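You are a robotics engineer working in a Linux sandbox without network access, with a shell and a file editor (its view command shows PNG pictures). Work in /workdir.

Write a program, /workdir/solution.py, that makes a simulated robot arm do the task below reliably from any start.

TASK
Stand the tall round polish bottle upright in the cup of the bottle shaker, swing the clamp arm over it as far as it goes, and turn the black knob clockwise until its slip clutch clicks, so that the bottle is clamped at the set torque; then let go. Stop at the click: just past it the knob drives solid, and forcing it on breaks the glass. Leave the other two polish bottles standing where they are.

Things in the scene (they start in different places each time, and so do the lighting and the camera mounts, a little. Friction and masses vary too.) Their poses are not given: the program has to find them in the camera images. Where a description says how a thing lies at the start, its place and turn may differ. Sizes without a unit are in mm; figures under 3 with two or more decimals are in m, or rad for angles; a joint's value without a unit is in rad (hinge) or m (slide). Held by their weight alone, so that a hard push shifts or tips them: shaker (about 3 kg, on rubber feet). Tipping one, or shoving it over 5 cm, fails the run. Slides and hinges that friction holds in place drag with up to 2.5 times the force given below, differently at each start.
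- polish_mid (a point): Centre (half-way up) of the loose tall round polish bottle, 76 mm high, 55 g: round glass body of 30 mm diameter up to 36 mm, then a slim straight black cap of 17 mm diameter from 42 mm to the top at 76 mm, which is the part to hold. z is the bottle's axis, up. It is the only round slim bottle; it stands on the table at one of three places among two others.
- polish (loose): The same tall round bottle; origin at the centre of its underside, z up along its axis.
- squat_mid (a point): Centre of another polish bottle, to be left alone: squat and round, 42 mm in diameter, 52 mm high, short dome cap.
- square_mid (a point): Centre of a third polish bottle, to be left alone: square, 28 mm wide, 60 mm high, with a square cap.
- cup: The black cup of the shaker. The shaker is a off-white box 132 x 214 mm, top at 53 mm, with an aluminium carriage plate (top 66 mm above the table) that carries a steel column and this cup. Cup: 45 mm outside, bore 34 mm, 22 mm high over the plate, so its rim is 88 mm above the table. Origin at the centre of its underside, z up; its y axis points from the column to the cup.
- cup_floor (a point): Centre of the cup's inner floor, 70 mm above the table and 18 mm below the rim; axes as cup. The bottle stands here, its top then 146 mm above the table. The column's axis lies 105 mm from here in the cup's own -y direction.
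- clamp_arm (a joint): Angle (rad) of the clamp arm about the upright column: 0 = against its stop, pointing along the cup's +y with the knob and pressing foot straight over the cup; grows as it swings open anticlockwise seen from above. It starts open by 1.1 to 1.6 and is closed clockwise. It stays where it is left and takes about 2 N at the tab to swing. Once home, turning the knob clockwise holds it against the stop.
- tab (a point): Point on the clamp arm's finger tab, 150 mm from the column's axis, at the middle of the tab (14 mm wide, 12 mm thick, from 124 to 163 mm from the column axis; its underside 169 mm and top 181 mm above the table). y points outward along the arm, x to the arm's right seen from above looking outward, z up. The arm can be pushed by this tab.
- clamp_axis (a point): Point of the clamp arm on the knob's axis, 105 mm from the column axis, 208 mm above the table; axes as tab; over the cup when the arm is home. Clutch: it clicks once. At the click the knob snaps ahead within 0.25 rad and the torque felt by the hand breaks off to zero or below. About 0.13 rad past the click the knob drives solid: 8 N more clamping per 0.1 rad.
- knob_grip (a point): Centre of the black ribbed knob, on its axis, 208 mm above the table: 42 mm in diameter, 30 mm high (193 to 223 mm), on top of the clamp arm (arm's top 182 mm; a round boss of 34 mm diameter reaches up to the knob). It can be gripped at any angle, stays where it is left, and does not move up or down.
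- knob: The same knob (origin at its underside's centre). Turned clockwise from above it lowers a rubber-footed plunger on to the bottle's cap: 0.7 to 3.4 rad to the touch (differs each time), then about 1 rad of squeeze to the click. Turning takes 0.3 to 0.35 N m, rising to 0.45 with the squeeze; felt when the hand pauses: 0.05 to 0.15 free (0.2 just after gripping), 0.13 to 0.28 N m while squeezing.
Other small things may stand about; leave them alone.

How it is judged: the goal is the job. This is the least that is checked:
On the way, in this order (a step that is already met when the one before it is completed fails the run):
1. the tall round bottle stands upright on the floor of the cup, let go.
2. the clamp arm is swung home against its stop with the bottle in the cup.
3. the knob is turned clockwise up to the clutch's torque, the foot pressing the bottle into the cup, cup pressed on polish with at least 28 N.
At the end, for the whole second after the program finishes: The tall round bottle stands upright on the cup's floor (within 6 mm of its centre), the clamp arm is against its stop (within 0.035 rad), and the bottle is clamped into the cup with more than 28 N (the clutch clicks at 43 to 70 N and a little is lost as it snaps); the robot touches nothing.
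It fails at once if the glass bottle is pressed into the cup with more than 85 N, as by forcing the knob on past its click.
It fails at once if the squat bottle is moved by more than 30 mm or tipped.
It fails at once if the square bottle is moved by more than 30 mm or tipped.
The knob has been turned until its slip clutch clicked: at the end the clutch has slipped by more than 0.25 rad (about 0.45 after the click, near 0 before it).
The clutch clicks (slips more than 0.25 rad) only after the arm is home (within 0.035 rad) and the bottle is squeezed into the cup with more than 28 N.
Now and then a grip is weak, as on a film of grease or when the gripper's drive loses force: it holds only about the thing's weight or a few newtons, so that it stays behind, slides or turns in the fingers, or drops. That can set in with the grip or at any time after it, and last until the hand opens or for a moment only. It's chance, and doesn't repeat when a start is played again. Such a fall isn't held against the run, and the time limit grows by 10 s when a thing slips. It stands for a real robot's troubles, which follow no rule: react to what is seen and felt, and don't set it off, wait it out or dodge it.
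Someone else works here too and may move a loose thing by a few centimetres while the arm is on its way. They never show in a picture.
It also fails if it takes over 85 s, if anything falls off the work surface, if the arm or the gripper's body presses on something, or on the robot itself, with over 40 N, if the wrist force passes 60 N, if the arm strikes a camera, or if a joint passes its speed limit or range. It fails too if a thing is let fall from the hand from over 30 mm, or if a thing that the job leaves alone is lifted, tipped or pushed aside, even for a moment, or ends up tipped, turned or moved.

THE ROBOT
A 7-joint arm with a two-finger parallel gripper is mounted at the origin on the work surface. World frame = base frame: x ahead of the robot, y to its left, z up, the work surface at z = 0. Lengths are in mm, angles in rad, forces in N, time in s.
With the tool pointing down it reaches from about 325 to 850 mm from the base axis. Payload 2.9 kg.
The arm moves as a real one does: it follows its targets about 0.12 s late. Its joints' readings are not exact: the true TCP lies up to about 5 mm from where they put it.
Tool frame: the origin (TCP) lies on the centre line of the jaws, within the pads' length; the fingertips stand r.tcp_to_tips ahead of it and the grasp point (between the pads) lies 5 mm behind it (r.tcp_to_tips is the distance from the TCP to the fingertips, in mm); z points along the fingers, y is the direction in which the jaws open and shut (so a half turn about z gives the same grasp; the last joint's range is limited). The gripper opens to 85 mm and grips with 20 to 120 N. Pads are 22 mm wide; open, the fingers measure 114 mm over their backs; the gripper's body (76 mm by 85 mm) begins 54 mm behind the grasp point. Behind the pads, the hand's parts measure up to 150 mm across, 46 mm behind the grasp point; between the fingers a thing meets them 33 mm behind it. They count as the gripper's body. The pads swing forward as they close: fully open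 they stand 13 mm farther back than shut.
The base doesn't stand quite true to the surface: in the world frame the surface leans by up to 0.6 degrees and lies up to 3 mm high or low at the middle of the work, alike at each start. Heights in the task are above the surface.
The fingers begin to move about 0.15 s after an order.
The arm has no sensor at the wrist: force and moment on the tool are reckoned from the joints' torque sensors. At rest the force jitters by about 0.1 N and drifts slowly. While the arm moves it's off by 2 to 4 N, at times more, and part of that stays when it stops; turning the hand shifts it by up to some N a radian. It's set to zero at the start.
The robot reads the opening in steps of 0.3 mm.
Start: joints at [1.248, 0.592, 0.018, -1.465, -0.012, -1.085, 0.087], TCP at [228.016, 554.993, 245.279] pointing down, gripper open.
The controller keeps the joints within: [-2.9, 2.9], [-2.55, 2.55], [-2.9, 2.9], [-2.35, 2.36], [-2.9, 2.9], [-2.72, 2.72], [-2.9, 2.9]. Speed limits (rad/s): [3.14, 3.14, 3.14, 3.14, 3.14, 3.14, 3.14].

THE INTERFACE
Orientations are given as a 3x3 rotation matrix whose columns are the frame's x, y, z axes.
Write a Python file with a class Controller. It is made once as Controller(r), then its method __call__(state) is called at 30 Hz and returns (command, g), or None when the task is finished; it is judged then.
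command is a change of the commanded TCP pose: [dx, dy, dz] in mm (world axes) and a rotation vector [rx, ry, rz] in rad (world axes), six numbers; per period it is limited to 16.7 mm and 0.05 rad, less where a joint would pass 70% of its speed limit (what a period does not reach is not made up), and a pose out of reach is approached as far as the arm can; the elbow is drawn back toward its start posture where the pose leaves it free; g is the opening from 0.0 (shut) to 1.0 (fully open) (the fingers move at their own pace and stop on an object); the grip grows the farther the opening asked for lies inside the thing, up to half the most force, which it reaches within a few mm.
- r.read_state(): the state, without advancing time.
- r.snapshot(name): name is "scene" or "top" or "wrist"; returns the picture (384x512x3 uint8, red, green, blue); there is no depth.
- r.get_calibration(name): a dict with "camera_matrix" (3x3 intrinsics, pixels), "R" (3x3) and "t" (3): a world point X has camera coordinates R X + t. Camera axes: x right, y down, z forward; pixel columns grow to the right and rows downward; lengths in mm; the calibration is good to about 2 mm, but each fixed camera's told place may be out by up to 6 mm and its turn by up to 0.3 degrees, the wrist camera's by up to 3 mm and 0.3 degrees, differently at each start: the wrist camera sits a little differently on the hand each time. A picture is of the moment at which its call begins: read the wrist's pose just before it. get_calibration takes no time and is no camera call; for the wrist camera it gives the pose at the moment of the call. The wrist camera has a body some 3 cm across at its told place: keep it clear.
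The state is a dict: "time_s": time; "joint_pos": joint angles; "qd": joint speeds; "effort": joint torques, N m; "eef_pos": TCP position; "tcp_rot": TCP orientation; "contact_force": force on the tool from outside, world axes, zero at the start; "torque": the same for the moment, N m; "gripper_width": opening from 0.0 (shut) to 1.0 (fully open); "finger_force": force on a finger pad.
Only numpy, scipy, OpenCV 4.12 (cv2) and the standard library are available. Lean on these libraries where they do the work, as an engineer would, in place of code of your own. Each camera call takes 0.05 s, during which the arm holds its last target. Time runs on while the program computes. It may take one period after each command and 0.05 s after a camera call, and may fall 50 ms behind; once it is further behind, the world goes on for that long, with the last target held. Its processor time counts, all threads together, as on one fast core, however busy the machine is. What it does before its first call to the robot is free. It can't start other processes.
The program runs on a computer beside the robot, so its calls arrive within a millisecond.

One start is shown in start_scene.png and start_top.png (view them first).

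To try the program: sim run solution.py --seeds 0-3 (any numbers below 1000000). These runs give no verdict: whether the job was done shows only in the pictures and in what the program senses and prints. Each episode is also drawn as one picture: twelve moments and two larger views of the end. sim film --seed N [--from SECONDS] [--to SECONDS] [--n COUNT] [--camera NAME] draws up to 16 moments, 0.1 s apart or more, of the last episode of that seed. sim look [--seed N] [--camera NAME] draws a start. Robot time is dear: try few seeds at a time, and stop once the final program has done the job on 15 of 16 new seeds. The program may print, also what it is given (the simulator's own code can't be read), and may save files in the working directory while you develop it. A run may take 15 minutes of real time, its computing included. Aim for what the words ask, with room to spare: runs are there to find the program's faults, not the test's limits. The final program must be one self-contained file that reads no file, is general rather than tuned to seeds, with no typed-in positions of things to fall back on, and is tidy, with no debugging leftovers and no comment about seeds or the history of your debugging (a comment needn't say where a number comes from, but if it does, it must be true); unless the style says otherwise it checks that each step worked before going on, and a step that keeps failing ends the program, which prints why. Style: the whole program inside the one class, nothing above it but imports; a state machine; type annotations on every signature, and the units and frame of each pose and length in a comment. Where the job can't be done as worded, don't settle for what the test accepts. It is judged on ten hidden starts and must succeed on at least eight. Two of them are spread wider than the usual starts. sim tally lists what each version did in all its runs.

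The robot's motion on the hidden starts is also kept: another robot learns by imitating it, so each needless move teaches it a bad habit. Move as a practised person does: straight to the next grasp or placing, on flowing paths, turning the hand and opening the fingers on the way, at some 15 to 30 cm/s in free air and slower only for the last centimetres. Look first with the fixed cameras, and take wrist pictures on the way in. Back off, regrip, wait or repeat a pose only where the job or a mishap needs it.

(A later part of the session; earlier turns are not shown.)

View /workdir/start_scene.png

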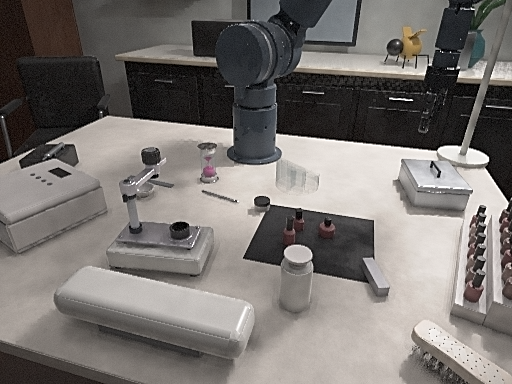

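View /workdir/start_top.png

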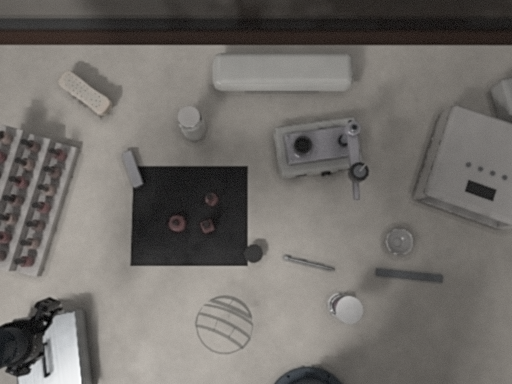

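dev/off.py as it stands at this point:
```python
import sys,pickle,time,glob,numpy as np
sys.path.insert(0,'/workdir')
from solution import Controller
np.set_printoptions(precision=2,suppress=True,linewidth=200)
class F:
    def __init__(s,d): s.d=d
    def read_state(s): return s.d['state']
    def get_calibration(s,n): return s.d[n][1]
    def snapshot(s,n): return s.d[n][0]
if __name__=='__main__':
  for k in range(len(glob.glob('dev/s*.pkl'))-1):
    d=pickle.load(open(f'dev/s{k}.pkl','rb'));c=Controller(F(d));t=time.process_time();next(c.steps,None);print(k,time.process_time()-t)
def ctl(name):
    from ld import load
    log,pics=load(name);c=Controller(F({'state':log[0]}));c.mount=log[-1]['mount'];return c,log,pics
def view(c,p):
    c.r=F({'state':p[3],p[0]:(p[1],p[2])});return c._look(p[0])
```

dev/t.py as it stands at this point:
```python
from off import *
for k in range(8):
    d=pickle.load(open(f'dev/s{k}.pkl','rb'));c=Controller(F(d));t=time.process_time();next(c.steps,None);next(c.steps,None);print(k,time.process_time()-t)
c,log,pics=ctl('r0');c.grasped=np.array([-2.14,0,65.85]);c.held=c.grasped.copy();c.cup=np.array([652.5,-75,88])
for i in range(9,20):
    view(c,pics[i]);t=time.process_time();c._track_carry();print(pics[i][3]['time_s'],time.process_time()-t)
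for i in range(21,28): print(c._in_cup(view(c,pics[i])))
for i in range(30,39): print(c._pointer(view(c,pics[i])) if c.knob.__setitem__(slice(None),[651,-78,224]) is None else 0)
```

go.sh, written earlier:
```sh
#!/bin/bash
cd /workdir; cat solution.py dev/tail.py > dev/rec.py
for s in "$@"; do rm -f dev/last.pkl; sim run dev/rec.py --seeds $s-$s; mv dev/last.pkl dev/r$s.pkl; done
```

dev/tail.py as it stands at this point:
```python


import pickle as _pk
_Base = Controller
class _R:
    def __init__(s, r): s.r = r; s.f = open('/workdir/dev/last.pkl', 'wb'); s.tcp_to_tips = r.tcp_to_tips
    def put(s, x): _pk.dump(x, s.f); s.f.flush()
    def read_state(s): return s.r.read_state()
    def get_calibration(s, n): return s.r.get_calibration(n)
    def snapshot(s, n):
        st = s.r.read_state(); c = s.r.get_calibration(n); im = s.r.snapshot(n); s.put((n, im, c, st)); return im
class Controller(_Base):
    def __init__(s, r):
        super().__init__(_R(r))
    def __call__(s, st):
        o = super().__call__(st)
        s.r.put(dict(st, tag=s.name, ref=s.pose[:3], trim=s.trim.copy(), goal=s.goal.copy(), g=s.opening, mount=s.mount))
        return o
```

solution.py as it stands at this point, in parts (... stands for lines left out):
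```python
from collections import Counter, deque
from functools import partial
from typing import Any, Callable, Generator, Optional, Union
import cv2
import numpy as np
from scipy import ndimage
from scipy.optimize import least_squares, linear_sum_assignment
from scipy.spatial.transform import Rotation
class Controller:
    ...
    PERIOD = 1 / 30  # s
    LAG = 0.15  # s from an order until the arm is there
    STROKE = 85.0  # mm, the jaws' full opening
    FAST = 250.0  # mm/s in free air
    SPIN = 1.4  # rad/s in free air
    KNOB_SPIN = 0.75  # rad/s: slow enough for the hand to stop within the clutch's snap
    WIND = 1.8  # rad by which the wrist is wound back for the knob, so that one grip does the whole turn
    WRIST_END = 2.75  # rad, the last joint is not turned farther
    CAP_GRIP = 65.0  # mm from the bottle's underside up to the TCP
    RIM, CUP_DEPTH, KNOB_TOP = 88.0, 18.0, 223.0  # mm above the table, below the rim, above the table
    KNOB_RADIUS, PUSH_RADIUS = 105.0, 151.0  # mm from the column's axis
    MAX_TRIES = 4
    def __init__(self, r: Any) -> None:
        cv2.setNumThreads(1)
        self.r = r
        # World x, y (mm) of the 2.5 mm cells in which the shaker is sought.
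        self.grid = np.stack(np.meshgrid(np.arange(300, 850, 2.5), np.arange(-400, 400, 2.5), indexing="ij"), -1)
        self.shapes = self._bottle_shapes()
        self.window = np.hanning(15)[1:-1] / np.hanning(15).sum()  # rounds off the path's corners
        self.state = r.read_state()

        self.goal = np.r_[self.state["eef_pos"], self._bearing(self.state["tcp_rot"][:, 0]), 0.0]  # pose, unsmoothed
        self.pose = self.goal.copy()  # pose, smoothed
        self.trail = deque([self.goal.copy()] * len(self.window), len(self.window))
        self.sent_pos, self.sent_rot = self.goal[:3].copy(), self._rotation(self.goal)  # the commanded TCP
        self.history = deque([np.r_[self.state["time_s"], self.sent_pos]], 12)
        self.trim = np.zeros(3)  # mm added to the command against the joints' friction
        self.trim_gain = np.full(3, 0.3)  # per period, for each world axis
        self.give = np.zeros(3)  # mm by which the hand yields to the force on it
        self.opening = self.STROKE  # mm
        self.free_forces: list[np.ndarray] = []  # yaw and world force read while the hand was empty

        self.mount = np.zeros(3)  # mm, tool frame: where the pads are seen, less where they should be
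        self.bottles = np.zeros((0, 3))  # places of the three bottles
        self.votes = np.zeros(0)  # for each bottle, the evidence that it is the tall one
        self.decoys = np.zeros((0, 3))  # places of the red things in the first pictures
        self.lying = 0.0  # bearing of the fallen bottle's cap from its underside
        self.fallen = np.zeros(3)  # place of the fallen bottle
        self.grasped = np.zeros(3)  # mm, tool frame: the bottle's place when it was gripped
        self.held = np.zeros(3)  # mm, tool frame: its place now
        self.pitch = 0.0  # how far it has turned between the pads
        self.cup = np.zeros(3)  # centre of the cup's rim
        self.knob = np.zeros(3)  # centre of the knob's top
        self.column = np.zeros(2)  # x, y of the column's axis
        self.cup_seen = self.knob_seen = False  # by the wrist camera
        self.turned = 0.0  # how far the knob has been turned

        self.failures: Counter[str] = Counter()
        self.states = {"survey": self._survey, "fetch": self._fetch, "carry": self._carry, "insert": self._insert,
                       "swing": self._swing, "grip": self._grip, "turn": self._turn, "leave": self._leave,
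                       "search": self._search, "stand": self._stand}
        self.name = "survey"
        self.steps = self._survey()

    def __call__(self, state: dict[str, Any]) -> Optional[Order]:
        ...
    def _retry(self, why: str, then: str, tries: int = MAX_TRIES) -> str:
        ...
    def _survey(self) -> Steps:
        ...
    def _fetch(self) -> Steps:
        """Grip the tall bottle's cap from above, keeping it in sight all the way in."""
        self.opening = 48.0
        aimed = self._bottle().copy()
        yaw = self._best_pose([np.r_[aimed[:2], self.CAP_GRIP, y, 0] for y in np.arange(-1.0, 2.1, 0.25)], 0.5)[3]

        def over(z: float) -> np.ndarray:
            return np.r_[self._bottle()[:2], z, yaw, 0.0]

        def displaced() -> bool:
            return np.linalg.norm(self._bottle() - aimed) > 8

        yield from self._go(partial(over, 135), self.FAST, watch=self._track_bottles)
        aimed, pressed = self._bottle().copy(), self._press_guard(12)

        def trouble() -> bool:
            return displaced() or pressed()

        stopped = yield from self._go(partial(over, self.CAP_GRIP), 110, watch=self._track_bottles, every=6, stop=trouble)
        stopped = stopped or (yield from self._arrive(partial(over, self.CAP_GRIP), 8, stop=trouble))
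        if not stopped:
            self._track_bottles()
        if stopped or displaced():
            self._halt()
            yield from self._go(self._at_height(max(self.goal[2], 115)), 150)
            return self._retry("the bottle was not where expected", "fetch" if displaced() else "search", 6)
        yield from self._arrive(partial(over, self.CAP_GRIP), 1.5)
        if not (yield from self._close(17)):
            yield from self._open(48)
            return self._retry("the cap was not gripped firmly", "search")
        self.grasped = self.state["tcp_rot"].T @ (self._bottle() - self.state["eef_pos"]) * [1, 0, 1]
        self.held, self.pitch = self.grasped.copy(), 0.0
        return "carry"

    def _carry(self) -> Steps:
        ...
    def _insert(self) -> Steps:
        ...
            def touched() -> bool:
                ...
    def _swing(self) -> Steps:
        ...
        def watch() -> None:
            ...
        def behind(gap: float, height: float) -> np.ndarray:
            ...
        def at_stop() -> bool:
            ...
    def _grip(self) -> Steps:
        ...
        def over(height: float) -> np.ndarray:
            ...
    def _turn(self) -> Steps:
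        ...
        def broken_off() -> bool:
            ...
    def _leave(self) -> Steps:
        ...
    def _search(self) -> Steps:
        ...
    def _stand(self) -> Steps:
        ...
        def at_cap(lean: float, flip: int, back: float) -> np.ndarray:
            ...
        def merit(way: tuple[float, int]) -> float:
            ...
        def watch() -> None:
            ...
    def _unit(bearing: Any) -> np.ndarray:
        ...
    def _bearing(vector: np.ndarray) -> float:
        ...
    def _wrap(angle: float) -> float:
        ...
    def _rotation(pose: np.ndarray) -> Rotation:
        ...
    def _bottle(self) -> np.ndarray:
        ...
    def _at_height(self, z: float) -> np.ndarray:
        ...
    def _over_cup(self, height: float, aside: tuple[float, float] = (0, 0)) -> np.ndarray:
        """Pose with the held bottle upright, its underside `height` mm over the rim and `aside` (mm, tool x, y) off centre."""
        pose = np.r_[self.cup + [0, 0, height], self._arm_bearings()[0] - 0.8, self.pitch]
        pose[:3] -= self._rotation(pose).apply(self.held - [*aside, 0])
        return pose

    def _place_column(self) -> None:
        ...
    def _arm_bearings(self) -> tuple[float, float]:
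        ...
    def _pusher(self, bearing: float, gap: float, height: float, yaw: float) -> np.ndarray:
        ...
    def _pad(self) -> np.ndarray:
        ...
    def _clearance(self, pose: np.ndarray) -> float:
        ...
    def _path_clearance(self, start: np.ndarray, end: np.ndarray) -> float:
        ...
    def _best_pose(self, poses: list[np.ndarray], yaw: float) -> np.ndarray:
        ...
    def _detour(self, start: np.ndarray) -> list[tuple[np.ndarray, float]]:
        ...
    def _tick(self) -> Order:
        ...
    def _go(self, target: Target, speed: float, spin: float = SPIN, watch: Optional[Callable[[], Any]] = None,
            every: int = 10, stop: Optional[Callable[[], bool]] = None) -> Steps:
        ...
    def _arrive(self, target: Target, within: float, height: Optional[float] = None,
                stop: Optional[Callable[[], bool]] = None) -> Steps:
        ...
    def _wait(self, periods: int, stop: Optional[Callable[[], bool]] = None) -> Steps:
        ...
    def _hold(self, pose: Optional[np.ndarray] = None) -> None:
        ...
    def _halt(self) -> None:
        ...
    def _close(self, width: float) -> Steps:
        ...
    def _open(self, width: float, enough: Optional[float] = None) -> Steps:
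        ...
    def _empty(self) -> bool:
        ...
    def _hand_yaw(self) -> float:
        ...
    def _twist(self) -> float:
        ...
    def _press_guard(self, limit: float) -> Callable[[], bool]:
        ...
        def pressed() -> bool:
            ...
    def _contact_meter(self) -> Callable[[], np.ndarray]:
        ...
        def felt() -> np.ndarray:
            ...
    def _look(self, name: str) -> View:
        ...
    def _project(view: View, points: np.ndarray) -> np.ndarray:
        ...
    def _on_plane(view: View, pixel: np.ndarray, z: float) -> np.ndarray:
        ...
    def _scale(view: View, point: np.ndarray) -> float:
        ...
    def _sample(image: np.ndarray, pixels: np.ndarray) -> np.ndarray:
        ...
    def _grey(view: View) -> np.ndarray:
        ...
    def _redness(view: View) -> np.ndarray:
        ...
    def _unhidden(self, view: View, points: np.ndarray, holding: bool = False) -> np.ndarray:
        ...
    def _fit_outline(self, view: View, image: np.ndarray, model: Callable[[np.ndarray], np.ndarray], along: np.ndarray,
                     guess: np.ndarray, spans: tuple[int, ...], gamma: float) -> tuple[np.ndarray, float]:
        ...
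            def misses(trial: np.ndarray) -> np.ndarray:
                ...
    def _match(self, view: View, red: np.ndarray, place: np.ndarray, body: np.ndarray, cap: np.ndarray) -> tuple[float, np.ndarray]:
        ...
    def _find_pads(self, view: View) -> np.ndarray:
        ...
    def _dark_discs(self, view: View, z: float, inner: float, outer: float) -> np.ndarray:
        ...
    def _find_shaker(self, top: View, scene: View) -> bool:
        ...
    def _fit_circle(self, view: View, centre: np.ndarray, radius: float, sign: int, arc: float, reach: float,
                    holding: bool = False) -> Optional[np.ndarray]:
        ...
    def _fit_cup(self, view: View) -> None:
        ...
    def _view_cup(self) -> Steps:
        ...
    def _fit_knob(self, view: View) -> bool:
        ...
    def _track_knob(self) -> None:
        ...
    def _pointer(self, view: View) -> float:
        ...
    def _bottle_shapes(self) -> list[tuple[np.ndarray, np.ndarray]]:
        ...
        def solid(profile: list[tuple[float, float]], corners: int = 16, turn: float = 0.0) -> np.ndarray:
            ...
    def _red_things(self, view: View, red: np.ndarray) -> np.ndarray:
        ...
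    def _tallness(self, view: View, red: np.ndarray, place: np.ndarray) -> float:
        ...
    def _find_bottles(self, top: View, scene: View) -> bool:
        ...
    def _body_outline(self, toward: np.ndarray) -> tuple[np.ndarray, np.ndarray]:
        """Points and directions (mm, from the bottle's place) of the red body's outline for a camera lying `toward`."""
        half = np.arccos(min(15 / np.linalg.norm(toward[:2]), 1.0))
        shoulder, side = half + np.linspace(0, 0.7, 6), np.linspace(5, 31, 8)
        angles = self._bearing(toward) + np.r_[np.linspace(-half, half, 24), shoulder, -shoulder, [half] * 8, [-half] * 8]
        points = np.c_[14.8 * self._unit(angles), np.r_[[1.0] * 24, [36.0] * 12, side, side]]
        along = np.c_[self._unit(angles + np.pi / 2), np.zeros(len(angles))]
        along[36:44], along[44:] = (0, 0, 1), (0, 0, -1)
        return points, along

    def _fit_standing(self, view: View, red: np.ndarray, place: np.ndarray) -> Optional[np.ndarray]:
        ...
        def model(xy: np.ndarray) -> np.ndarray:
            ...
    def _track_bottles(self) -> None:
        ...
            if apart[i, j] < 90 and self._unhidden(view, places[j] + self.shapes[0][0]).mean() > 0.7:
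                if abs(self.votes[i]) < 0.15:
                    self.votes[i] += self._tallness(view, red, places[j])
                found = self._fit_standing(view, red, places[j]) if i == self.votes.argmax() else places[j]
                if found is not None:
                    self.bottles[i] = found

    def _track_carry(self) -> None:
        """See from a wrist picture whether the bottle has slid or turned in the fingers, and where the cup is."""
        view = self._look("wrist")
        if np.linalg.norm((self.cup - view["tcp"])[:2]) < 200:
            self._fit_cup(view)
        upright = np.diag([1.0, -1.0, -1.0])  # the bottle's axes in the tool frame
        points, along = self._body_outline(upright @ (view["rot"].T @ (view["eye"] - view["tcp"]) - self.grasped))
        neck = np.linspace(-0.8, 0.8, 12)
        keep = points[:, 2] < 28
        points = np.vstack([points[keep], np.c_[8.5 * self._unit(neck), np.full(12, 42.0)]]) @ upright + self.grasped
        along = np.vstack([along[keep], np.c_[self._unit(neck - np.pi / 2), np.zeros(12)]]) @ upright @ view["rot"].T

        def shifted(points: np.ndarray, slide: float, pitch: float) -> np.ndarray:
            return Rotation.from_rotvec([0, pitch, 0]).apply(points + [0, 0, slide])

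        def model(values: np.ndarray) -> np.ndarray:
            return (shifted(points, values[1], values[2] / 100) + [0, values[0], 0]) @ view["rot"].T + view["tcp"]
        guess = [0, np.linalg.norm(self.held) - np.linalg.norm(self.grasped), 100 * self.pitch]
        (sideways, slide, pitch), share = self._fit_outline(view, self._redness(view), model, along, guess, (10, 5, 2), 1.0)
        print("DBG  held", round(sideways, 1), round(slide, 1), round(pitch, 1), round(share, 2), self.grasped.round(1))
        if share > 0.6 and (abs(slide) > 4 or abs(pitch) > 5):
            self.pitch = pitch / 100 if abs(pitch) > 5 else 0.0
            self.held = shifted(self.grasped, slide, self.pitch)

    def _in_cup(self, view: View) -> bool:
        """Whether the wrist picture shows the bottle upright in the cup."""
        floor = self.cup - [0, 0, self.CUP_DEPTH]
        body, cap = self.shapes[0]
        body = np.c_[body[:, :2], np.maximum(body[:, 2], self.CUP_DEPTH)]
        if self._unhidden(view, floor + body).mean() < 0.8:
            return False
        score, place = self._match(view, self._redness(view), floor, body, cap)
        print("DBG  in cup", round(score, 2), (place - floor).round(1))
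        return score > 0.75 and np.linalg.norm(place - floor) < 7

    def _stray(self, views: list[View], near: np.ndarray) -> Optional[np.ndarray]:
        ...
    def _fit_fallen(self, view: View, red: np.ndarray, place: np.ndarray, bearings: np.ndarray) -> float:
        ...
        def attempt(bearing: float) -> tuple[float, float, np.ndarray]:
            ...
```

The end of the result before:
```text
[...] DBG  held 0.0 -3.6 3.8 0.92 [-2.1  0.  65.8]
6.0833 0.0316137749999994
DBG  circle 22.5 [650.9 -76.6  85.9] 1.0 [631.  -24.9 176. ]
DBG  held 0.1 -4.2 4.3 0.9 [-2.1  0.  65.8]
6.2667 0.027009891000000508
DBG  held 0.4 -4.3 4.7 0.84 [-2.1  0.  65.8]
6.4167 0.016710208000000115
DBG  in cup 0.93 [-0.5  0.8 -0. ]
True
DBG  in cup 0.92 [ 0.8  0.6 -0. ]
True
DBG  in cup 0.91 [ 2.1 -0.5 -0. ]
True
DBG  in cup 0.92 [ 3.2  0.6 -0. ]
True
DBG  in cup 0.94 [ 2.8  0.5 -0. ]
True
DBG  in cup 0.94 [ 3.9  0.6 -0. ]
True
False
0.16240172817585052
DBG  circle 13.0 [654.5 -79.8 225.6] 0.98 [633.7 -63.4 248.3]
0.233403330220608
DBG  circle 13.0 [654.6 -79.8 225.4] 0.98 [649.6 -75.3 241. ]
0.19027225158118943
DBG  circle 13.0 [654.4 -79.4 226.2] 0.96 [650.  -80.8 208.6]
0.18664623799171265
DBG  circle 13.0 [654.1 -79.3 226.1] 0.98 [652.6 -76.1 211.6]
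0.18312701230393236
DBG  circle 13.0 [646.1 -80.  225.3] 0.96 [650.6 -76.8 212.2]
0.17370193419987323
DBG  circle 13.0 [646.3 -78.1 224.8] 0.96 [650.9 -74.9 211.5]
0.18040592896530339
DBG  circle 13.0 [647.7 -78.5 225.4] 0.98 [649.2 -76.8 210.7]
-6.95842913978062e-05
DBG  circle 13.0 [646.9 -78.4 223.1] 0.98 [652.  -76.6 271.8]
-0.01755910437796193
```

```bash
cd /workdir; cat > dev/t2.py <<'E'
from off import *
import cv2
c,log,pics=ctl('r0');g=np.array([-2.14,0,65.85]);L=[]
for i in (10,11,13,18):
    v=view(c,pics[i]);up=np.diag([1.,-1,-1]);P,_=c._body_outline(up@(v['rot'].T@(v['eye']-v['tcp'])-g));n=np.linspace(-.8,.8,12)
    P=np.vstack([P,np.c_[8.5*c._unit(n),np.full(12,42.)]])@up+g;uv=c._project(v,P@v['rot'].T+v['tcp'])
    col=[]
    for im in (v['rgb'][...,::-1],np.dstack([c._redness(v)*700]*3)):
        im=cv2.resize(np.clip(im[180:270,220:310],0,255).astype(np.uint8),None,fx=5,fy=5,interpolation=cv2.INTER_CUBIC)
        for p in uv: cv2.circle(im,tuple(np.round((p-[220,180]+.5)*5-.5).astype(int)),1,(0,255,0),-1)
        col.append(im)
    L.append(np.vstack(col))
cv2.imwrite('dev/m.png',np.hstack(L))
E
python3 dev/t2.py
```

View /workdir/dev/m.png

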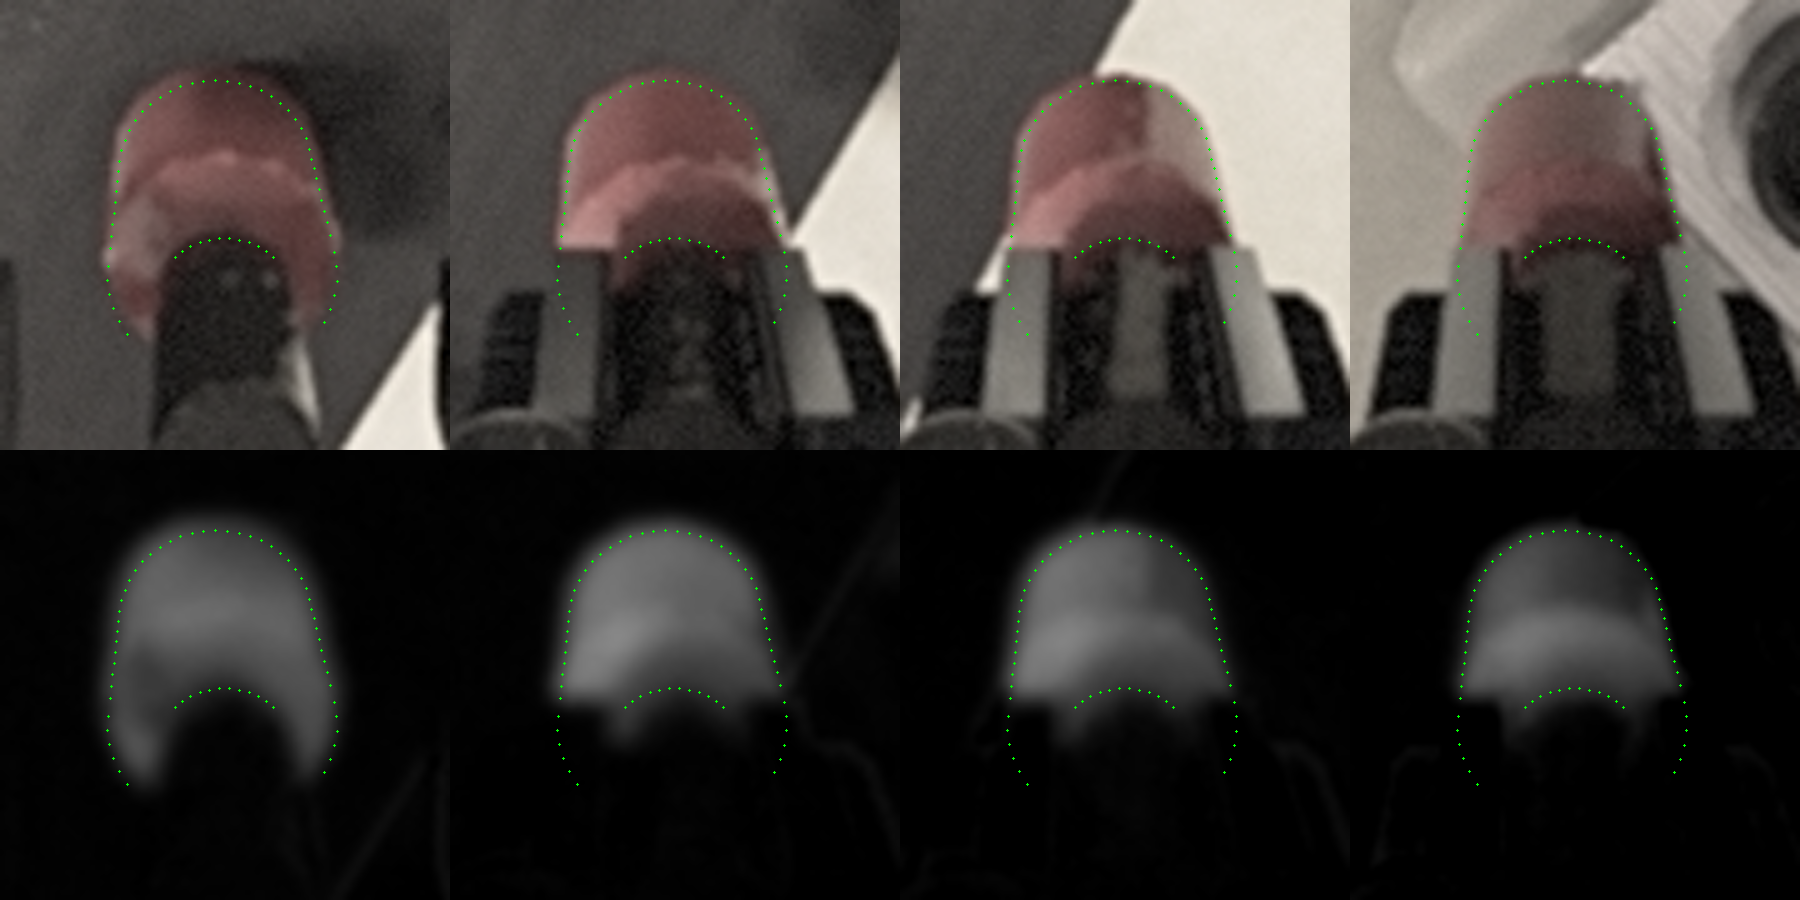

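```bash
cd /workdir; python3 - <<'E'
s=open('solution.py').read()
a=s.index('    def _track_carry(');b=s.index('    def _in_cup(')
s=s[:a]+'''    def _red_span(self, view: View) -> np.ndarray:
        """Tool x (mm) at which the rays to the held bottle's neck and foot cross the level of its underside."""
        line = np.arange(-45, 60, 0.25)
        points = np.c_[line, np.zeros(len(line)), np.full(len(line), self.CAP_GRIP)] @ view["rot"].T + view["tcp"]
        runs, count = ndimage.label(self._sample(self._redness(view), self._project(view, points)[None])[0] > 0.04)
        longest = runs == 1 + np.bincount(runs, minlength=2)[1:].argmax()
        return line[longest][[0, -1]] if count else self.span

    def _track_carry(self) -> None:
        """Near the cup, see from a wrist picture where it is, and whether the bottle has slid or turned in the fingers."""
        apart = np.linalg.norm((self.cup - self.state["eef_pos"])[:2])
        if apart > 170 or (apart < 35 and self.cup_seen and self.state["eef_pos"][2] > self.cup[2] + 105):
            return
        view = self._look("wrist")
        self._fit_cup(view)
        if apart > 90:
            return  # red bottles may still lie behind the held one
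        eye = view["rot"].T @ (view["eye"] - view["tcp"])

        def shifted(points: np.ndarray, slip: np.ndarray) -> np.ndarray:
            return Rotation.from_rotvec([0, slip[1], 0]).apply(points + [0, 0, slip[0]])

        def span(slip: np.ndarray) -> np.ndarray:
            rays = shifted(self.grasped + [(8.5, 0, -42), (15, 0, 0)], slip) - eye
            return eye[0] + rays[:, 0] * (self.CAP_GRIP - eye[2]) / rays[:, 2]

        def misses(slip: np.ndarray) -> np.ndarray:
            return span(slip) - span(np.zeros(2)) - change

        change = self._red_span(view) - self.span
        slide, pitch = least_squares(misses, [0, 0], bounds=([-10, -0.6], [30, 0.6]), x_scale=[1, 0.01], max_nfev=15).x
        print("DBG  held", change, round(slide, 1), round(pitch, 3), self.grasped.round(1))
        slipped = abs(change).max() > 1.8
        self.pitch = pitch if slipped else 0.0
        self.held = shifted(self.grasped, np.array([slide, pitch]) * slipped)

'''+s[b:]
s=s.replace(' or (apart < 35 and self.cup_seen and self.state["eef_pos"][2] > self.cup[2] + 105)','')
s=s.replace('''        self.held, self.pitch = self.grasped.copy(), 0.0
''','''        self.held, self.pitch = self.grasped.copy(), 0.0
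        self.span = self._red_span(self._look("wrist"))
''')
s=s.replace('''        self.cup = np.zeros(3)  # centre''','''        self.span = np.zeros(2)  # its red extent in the wrist picture when it was gripped (see _red_span)
        self.cup = np.zeros(3)  # centre''')
s=s.replace('np.c_[14.8 * self._unit(angles), np.r_[[1.0] * 24','np.c_[15 * self._unit(angles), np.r_[[0.0] * 24').replace('np.linalg.norm(place - floor) < 7','np.linalg.norm(place - floor) < 9')
s=s.replace('''self.pitch]
        pose[:3] -=''','''self.pitch]
        pose[:3] -=''')
open('solution.py','w').write(s)
E
cat > dev/t.py <<'E'
from off import *
from scipy.spatial.transform import Rotation
c,log,pics=ctl('r0');c.grasped=np.array([-2.14,0,65.85]);c.held=c.grasped.copy();c.cup=np.array([652.5,-75,88])
c.span=c._red_span(view(c,pics[11]))
for i in range(11,20): print(c._red_span(view(c,pics[i])))
for i in range(11,20):
    view(c,pics[i]);c.state=pics[i][3];t=time.process_time();c._track_carry();print(pics[i][3]['time_s'],time.process_time()-t)
# pitch sign: bottle axis must come out vertical
p=.2;axis=Rotation.from_rotvec([0,p,0]).apply([0,0,-1]);print(c._rotation(np.array([0,0,0,.4,p])).apply(axis))
E
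python3 dev/t.py; sed -i 's/ref=s.pose\[:3\]/ref=s.pose[:3].copy()/' dev/tail.py; dev/go.sh 0
```

```text
[-17.  15.]
[-17.25  14.75]
[-16.75  14.25]
[-16.   13.5]
[-15.5  13.5]
[-15.75  13.5 ]
[-15.5  13.5]
[-15.75  13.5 ]
[-15.75  13.5 ]
4.7833 5.678499999994813e-05
5.0 3.2485000000193054e-05
5.2167 2.838699999996308e-05
5.4333 2.3242000000145424e-05
5.65 1.8606000000032097e-05
DBG  circle 22.5 [650.9 -77.7  85.4] 1.0 [600.9  46.  172.8]
5.8667 0.035505472999999954
DBG  circle 22.5 [651.  -77.   85.9] 1.0 [617.4   8.4 174.5]
6.0833 0.013764377999999855
DBG  circle 22.5 [650.9 -76.7  85.8] 1.0 [631.  -24.9 176. ]
DBG  held [ 1.25 -1.5 ] 4.6 -0.047 [-2.1  0.  65.8]
6.2667 0.01884265899999993
DBG  held [ 1.25 -1.5 ] 4.6 -0.047 [-2.1  0.  65.8]
6.4167 0.009143299999999854
[-0.  0.  1.]
seed 0: ran (20.85 s, 0.08 s of it while the program computed)
  peaks (forces smoothed over 0.04 s; joint_speed as a share of its limit): {'wrist_N': 13.13, 'joint_speed': 0.36}
  printed:
    DBG mount [-2.08222635 -0.29752961 -1.01096285] 0.9333333333333333
    DBG bottles [[470.0, 364.0], [418.0, 233.0], [529.0, 193.0]] [-0.06  -0.018  0.027]
    DBG shaker [652.5 -75.   88. ] [ 522.5 -140.   223. ] 1.3856816 (1.270026985990711, 2.7988608856006945)
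    DBG  bottle [528.1 194.1] 0.59 [-0.18 -0.05  0.07] [331.3 431.2 208.3]
    DBG  bottle [528.8 193.4] 0.83 [-0.18 -0.09  0.12] [383.6 370.8 192.6]
    DBG  bottle [529.6 193. ] 0.83 [-0.18 -0.13  0.18] [434.9 307.6 170.9]
    DBG  bottle [529.7 193.4] 0.83 [-0.18 -0.13  0.18] [504.4 215.8 142.4]
    DBG  bottle [529.6 193.7] 0.87 [-0.18 -0.13  0.18] [528.3 193.6 128.6]
    DBG  bottle [529.5 193.5] 0.79 [-0.18 -0.13  0.18] [535.1 197.  107.2]
    DBG  bottle [529.6 193.2] 0.77 [-0.18 -0.13  0.18] [528.6 193.1  70.3]
    DBG  circle 22.5 [651.  -78.2  84.8] 1.0 [598.7  44.2 173.5]
    DBG  circle 22.5 [651.1 -76.7  86.3] 1.0 [615.5   8.1 175.5]
    DBG  circle 22.5 [651.  -76.5  86. ] 1.0 [629.6 -24.9 176.6]
    DBG  held [ 1.5 -1. ] 4.3 -0.039 [ 0.1 -0.  63.6]
    DBG  held [ 1.25 -1.25] 4.0 -0.041 [ 0.1 -0.  63.6]
    DBG  in cup 0.93 [0. 0. 0.]
    DBG  circle 13.0 [ 520.6 -140.9  222.6] 0.96 [ 514.6 -128.2  242.6]
    DBG  circle 13.0 [ 521.  -140.5  223.8] 0.96 [ 451.9 -152.5  244.2]
    DBG  circle 13.0 [ 521.1 -140.8  223.8] 0.96 [ 423.4 -163.4  237.6]
    DBG  circle 13.0 [649.4 -76.1 225.7] 0.96 [606.1 -40.9 250.9]
    DBG  circle 13.0 [649.5 -76.3 225.1] 0.98 [630.8 -59.6 248.1]
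    DBG  circle 13.0 [649.5 -76.1 225.2] 0.98 [651.1 -75.4 221.4]
    DBG  circle 13.0 [649.4 -75.9 225.6] 0.98 [649.5 -75.5 212.5]
    DBG  circle 13.0 [648.5 -76.1 224.6] 0.96 [650.1 -75.6 212.8]
    DBG turned 1.62 lag -0.019 level 0.24 min -0.46 last -0.44 q7 -0.21
    done: the clutch clicked after 1.6 rad
    DBG  circle 13.0 [648.5 -75.7 223.5] 0.98 [650.6 -76.9 267.7]
seed 0 drawn, picture: /workdir/pics/film_12_0.png
1 run
```

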